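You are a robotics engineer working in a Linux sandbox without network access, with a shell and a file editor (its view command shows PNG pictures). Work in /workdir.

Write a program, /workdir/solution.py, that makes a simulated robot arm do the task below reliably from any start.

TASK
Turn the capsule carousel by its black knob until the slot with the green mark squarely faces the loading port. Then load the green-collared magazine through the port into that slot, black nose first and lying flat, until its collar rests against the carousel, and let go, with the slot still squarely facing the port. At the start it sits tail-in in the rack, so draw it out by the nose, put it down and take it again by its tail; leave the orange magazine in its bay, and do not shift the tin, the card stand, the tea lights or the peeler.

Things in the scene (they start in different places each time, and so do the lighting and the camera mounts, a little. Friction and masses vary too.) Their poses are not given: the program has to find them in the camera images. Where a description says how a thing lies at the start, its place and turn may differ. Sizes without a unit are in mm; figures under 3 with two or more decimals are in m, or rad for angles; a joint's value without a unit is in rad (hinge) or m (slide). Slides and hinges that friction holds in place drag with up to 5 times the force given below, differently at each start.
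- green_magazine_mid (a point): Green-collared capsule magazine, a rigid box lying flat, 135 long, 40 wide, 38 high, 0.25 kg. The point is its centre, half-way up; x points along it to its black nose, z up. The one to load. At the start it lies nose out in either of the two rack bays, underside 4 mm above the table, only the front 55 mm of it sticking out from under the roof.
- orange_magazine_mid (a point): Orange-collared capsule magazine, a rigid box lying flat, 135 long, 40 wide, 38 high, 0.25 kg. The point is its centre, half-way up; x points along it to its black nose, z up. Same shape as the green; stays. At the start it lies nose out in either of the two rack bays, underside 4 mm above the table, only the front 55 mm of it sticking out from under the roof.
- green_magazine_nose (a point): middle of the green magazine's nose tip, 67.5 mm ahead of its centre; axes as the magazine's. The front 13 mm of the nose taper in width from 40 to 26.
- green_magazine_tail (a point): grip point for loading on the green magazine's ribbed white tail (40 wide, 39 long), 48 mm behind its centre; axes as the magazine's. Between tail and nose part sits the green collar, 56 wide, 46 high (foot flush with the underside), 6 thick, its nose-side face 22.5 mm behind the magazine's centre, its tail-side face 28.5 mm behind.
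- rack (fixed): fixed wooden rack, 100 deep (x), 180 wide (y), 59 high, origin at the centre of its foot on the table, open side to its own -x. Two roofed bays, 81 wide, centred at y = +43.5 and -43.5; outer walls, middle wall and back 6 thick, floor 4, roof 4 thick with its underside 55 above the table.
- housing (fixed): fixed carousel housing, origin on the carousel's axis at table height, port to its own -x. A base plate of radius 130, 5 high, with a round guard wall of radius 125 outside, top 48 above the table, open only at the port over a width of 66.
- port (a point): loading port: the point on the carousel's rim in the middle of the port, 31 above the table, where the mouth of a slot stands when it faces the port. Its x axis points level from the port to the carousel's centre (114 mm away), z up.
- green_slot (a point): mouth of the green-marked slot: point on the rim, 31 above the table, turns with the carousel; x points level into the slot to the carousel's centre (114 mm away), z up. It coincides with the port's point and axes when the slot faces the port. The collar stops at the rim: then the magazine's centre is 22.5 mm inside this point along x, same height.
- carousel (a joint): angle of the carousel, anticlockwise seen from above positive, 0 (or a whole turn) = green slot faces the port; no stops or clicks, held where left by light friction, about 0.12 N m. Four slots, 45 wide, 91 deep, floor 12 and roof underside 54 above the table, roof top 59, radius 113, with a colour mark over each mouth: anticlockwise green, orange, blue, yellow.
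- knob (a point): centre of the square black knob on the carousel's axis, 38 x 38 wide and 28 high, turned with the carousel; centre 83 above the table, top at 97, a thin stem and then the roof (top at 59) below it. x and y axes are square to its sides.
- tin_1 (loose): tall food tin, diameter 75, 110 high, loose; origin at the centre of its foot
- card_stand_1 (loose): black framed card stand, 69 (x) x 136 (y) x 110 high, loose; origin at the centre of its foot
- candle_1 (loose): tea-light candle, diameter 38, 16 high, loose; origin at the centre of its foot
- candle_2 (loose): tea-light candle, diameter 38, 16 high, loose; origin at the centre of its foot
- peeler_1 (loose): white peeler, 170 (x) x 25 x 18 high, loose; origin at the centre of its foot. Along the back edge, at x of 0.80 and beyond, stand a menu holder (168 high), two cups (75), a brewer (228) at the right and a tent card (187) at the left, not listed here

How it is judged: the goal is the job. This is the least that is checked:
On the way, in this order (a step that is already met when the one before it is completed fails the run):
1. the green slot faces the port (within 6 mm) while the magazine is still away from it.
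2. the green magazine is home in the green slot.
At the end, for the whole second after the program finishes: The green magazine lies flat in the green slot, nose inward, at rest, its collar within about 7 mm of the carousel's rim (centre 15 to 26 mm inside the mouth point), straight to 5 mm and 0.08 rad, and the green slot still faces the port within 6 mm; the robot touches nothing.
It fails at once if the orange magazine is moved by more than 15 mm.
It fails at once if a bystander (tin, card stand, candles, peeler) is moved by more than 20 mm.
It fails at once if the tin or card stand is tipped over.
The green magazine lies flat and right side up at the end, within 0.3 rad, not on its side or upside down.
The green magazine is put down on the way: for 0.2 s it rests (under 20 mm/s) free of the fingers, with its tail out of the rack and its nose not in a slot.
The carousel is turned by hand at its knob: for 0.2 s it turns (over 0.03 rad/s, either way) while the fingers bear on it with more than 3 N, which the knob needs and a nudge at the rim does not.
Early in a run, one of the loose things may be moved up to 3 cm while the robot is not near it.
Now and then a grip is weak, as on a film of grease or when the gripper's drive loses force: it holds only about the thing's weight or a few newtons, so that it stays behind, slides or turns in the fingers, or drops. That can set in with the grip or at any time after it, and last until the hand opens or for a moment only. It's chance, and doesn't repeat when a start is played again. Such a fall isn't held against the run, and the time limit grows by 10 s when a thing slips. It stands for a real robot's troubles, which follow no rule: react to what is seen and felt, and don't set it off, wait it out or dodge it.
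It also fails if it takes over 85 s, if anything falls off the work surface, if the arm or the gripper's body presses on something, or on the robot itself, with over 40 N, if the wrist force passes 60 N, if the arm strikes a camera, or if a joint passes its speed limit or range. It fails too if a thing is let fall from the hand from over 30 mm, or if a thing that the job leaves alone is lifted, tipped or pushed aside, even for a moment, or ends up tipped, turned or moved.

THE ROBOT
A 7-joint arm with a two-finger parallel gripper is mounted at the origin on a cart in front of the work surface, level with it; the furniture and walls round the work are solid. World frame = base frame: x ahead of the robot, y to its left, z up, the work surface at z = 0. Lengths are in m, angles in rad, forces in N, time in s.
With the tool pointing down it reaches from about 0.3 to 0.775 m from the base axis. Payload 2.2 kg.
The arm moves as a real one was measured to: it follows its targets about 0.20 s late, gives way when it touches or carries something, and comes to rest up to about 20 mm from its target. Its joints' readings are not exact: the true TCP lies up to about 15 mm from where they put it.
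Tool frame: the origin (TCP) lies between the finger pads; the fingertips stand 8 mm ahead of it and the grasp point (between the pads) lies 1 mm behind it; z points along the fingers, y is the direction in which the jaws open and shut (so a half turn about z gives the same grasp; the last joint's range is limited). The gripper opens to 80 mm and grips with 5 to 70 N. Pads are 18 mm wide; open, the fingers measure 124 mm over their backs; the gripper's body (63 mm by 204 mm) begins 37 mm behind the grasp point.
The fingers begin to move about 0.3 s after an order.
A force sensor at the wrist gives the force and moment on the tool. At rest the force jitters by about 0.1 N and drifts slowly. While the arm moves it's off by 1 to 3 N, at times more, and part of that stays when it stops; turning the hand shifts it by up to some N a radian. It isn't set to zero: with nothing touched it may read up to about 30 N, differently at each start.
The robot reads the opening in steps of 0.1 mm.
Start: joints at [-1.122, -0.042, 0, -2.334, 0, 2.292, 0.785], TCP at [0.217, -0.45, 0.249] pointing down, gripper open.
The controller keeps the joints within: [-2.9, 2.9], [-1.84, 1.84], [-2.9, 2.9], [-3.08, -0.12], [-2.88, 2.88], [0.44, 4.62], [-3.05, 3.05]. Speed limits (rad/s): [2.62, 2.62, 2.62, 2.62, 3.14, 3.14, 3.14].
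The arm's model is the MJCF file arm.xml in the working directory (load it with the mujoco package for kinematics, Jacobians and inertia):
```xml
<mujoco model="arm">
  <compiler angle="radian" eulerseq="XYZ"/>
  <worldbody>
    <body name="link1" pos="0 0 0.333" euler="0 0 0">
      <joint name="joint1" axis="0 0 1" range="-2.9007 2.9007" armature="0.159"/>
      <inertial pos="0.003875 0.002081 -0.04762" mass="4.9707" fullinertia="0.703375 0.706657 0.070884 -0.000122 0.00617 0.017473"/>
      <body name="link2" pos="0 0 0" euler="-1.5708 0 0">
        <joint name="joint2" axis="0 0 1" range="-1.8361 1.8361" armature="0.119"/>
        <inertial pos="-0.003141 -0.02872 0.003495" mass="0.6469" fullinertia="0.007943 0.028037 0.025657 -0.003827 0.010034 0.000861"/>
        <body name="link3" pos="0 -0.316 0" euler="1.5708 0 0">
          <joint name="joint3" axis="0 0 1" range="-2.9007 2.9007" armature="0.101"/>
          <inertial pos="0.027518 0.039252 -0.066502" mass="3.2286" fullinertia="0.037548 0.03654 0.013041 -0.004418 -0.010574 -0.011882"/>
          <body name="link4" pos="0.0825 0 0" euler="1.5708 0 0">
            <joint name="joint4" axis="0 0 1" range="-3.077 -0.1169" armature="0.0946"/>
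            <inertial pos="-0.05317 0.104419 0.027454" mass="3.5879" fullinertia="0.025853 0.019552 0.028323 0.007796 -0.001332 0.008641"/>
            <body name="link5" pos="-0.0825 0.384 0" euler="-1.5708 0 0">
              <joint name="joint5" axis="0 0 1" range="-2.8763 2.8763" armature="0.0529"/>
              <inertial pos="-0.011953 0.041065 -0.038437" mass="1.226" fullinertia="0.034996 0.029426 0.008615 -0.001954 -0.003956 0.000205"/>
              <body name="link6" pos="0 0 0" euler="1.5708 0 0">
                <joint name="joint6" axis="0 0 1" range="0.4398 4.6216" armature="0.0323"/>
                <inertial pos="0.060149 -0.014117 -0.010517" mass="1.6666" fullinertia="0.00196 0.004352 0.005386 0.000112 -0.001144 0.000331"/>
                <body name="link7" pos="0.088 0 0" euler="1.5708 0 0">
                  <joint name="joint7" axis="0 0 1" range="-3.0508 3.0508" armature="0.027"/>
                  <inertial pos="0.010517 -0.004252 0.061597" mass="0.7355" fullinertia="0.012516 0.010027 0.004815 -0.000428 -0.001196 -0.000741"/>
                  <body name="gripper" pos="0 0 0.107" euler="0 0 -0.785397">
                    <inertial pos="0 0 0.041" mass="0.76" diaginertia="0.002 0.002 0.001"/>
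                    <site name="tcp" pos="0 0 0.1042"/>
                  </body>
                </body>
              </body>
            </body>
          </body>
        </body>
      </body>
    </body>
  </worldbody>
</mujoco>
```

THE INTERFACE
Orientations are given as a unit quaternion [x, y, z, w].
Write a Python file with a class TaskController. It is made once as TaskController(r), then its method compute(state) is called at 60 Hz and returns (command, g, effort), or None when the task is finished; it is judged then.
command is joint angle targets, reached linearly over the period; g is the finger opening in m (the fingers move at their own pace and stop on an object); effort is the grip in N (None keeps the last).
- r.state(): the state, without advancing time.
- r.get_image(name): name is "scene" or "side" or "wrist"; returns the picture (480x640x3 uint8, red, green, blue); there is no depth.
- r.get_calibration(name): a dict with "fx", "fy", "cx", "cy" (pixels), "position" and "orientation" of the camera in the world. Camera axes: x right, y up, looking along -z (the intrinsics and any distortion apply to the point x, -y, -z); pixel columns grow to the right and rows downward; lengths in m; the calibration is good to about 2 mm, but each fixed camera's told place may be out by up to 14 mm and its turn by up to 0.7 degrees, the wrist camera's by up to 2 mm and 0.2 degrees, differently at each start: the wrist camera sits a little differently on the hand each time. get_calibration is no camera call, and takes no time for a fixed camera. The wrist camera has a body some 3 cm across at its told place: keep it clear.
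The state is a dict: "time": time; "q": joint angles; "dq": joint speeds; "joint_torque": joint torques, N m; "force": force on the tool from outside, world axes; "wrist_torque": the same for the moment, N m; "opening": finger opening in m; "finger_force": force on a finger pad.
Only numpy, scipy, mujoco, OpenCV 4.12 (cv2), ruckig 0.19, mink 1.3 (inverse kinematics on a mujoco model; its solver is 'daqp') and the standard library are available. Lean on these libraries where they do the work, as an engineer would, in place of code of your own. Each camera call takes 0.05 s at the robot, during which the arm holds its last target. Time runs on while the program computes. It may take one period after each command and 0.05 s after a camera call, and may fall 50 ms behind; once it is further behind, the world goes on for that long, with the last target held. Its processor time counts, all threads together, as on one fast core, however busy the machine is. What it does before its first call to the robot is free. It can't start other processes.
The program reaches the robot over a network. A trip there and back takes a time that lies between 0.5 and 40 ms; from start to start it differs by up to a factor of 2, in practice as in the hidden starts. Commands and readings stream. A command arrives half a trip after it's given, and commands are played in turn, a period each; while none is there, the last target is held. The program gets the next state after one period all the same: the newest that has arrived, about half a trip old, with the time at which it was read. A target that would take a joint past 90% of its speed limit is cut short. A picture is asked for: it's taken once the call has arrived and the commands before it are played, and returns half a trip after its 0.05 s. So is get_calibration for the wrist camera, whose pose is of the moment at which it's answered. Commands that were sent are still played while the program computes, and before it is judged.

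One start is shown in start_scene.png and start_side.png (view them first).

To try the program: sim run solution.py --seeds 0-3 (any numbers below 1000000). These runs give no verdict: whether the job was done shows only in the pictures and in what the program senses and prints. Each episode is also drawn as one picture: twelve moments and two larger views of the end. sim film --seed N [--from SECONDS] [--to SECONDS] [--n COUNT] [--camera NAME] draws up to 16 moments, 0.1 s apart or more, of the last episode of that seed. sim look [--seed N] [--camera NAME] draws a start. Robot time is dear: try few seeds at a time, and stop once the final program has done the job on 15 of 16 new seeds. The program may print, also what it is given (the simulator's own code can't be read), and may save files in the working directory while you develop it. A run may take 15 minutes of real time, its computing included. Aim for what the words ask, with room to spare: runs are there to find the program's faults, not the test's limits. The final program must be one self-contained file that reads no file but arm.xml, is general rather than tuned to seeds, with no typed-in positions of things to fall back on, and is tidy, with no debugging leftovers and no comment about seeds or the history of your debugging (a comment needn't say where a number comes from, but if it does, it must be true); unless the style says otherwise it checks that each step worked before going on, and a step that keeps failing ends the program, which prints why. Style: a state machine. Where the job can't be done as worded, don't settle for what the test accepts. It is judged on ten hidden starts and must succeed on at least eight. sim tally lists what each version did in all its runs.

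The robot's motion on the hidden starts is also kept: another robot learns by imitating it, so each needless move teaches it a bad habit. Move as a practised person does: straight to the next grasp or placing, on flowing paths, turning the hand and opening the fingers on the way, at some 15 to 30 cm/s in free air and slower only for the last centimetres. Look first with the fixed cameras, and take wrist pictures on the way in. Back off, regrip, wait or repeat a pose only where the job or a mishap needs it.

View /workdir/start_scene.png

View /workdir/start_side.png

```bash
cd /workdir; ls -la; sim --help; sim run --help; sim look --help; sim film --help; nproc; python -V
```

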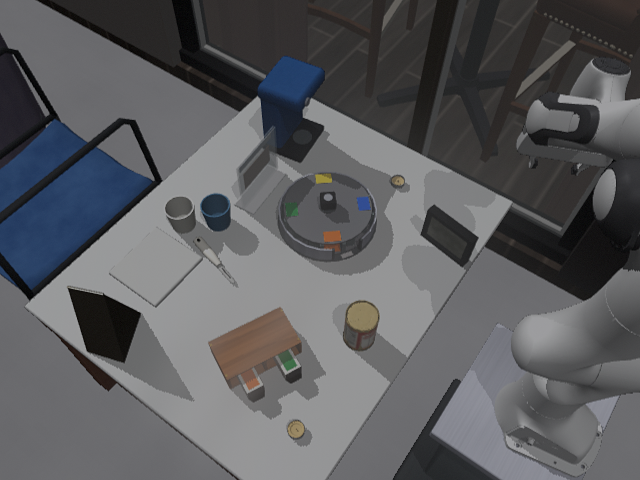

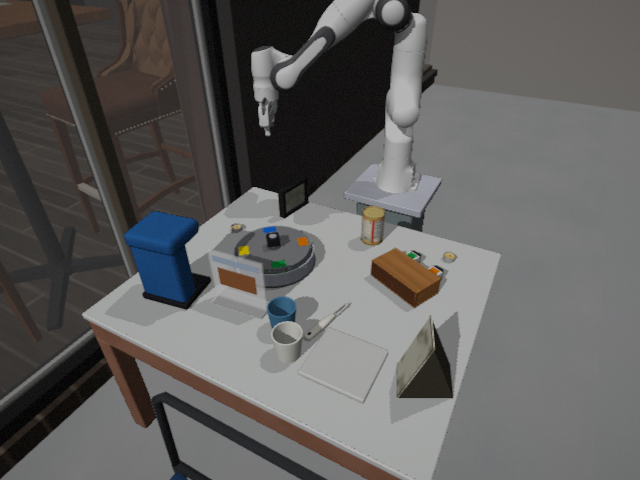

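```text
total 784
drwxr-xr-x  3 agent agent   4096 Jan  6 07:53 .
drwxr-xr-x 23 root  root    4096 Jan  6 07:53 ..
-rw-r--r--  1 agent agent   2539 Jan  1  1970 arm.xml
drwxr-xr-x  2 agent agent   4096 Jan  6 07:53 pics
-rw-r--r--  1 agent agent 367179 Jan  1  1970 start_scene.png
-rw-r--r--  1 agent agent 416556 Jan  1  1970 start_side.png
usage: sim [-h] {run,look,film,tally} ...

positional arguments:
  {run,look,film,tally}

options:
  -h, --help            show this help message and exit
usage: sim run [-h] [--seeds SEEDS] [--film] program

positional arguments:
  program

options:
  -h, --help     show this help message and exit
  --seeds SEEDS
  --film
usage: sim look [-h] [--seed SEED] [--camera CAMERA]

options:
  -h, --help       show this help message and exit
  --seed SEED
  --camera CAMERA
usage: sim film [-h] [--seed SEED] [--from START] [--to STOP] [--n N]
                [--camera CAMERA]

options:
  -h, --help       show this help message and exit
  --seed SEED
  --from START
  --to STOP
  --n N
  --camera CAMERA
4
Python 3.13.15
```

```bash
cd /workdir; for s in 1 2 3; do sim look --seed $s; done; sim look --seed 1 --camera wrist; ls pics; sim tally; python -c "import matplotlib" ; python -c "import PIL"; pip list 2>/dev/null
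```

```text
picture: /workdir/pics/look_1.png
picture: /workdir/pics/look_2.png
picture: /workdir/pics/look_3.png
picture: /workdir/pics/look_4.png
look_1.png
look_2.png
look_3.png
look_4.png
no runs yet
Traceback (most recent call last):
  File "<string>", line 1, in <module>
    import matplotlib
ModuleNotFoundError: No module named 'matplotlib'
```

View /workdir/pics/look_1.png

View /workdir/pics/look_2.png

View /workdir/pics/look_4.png

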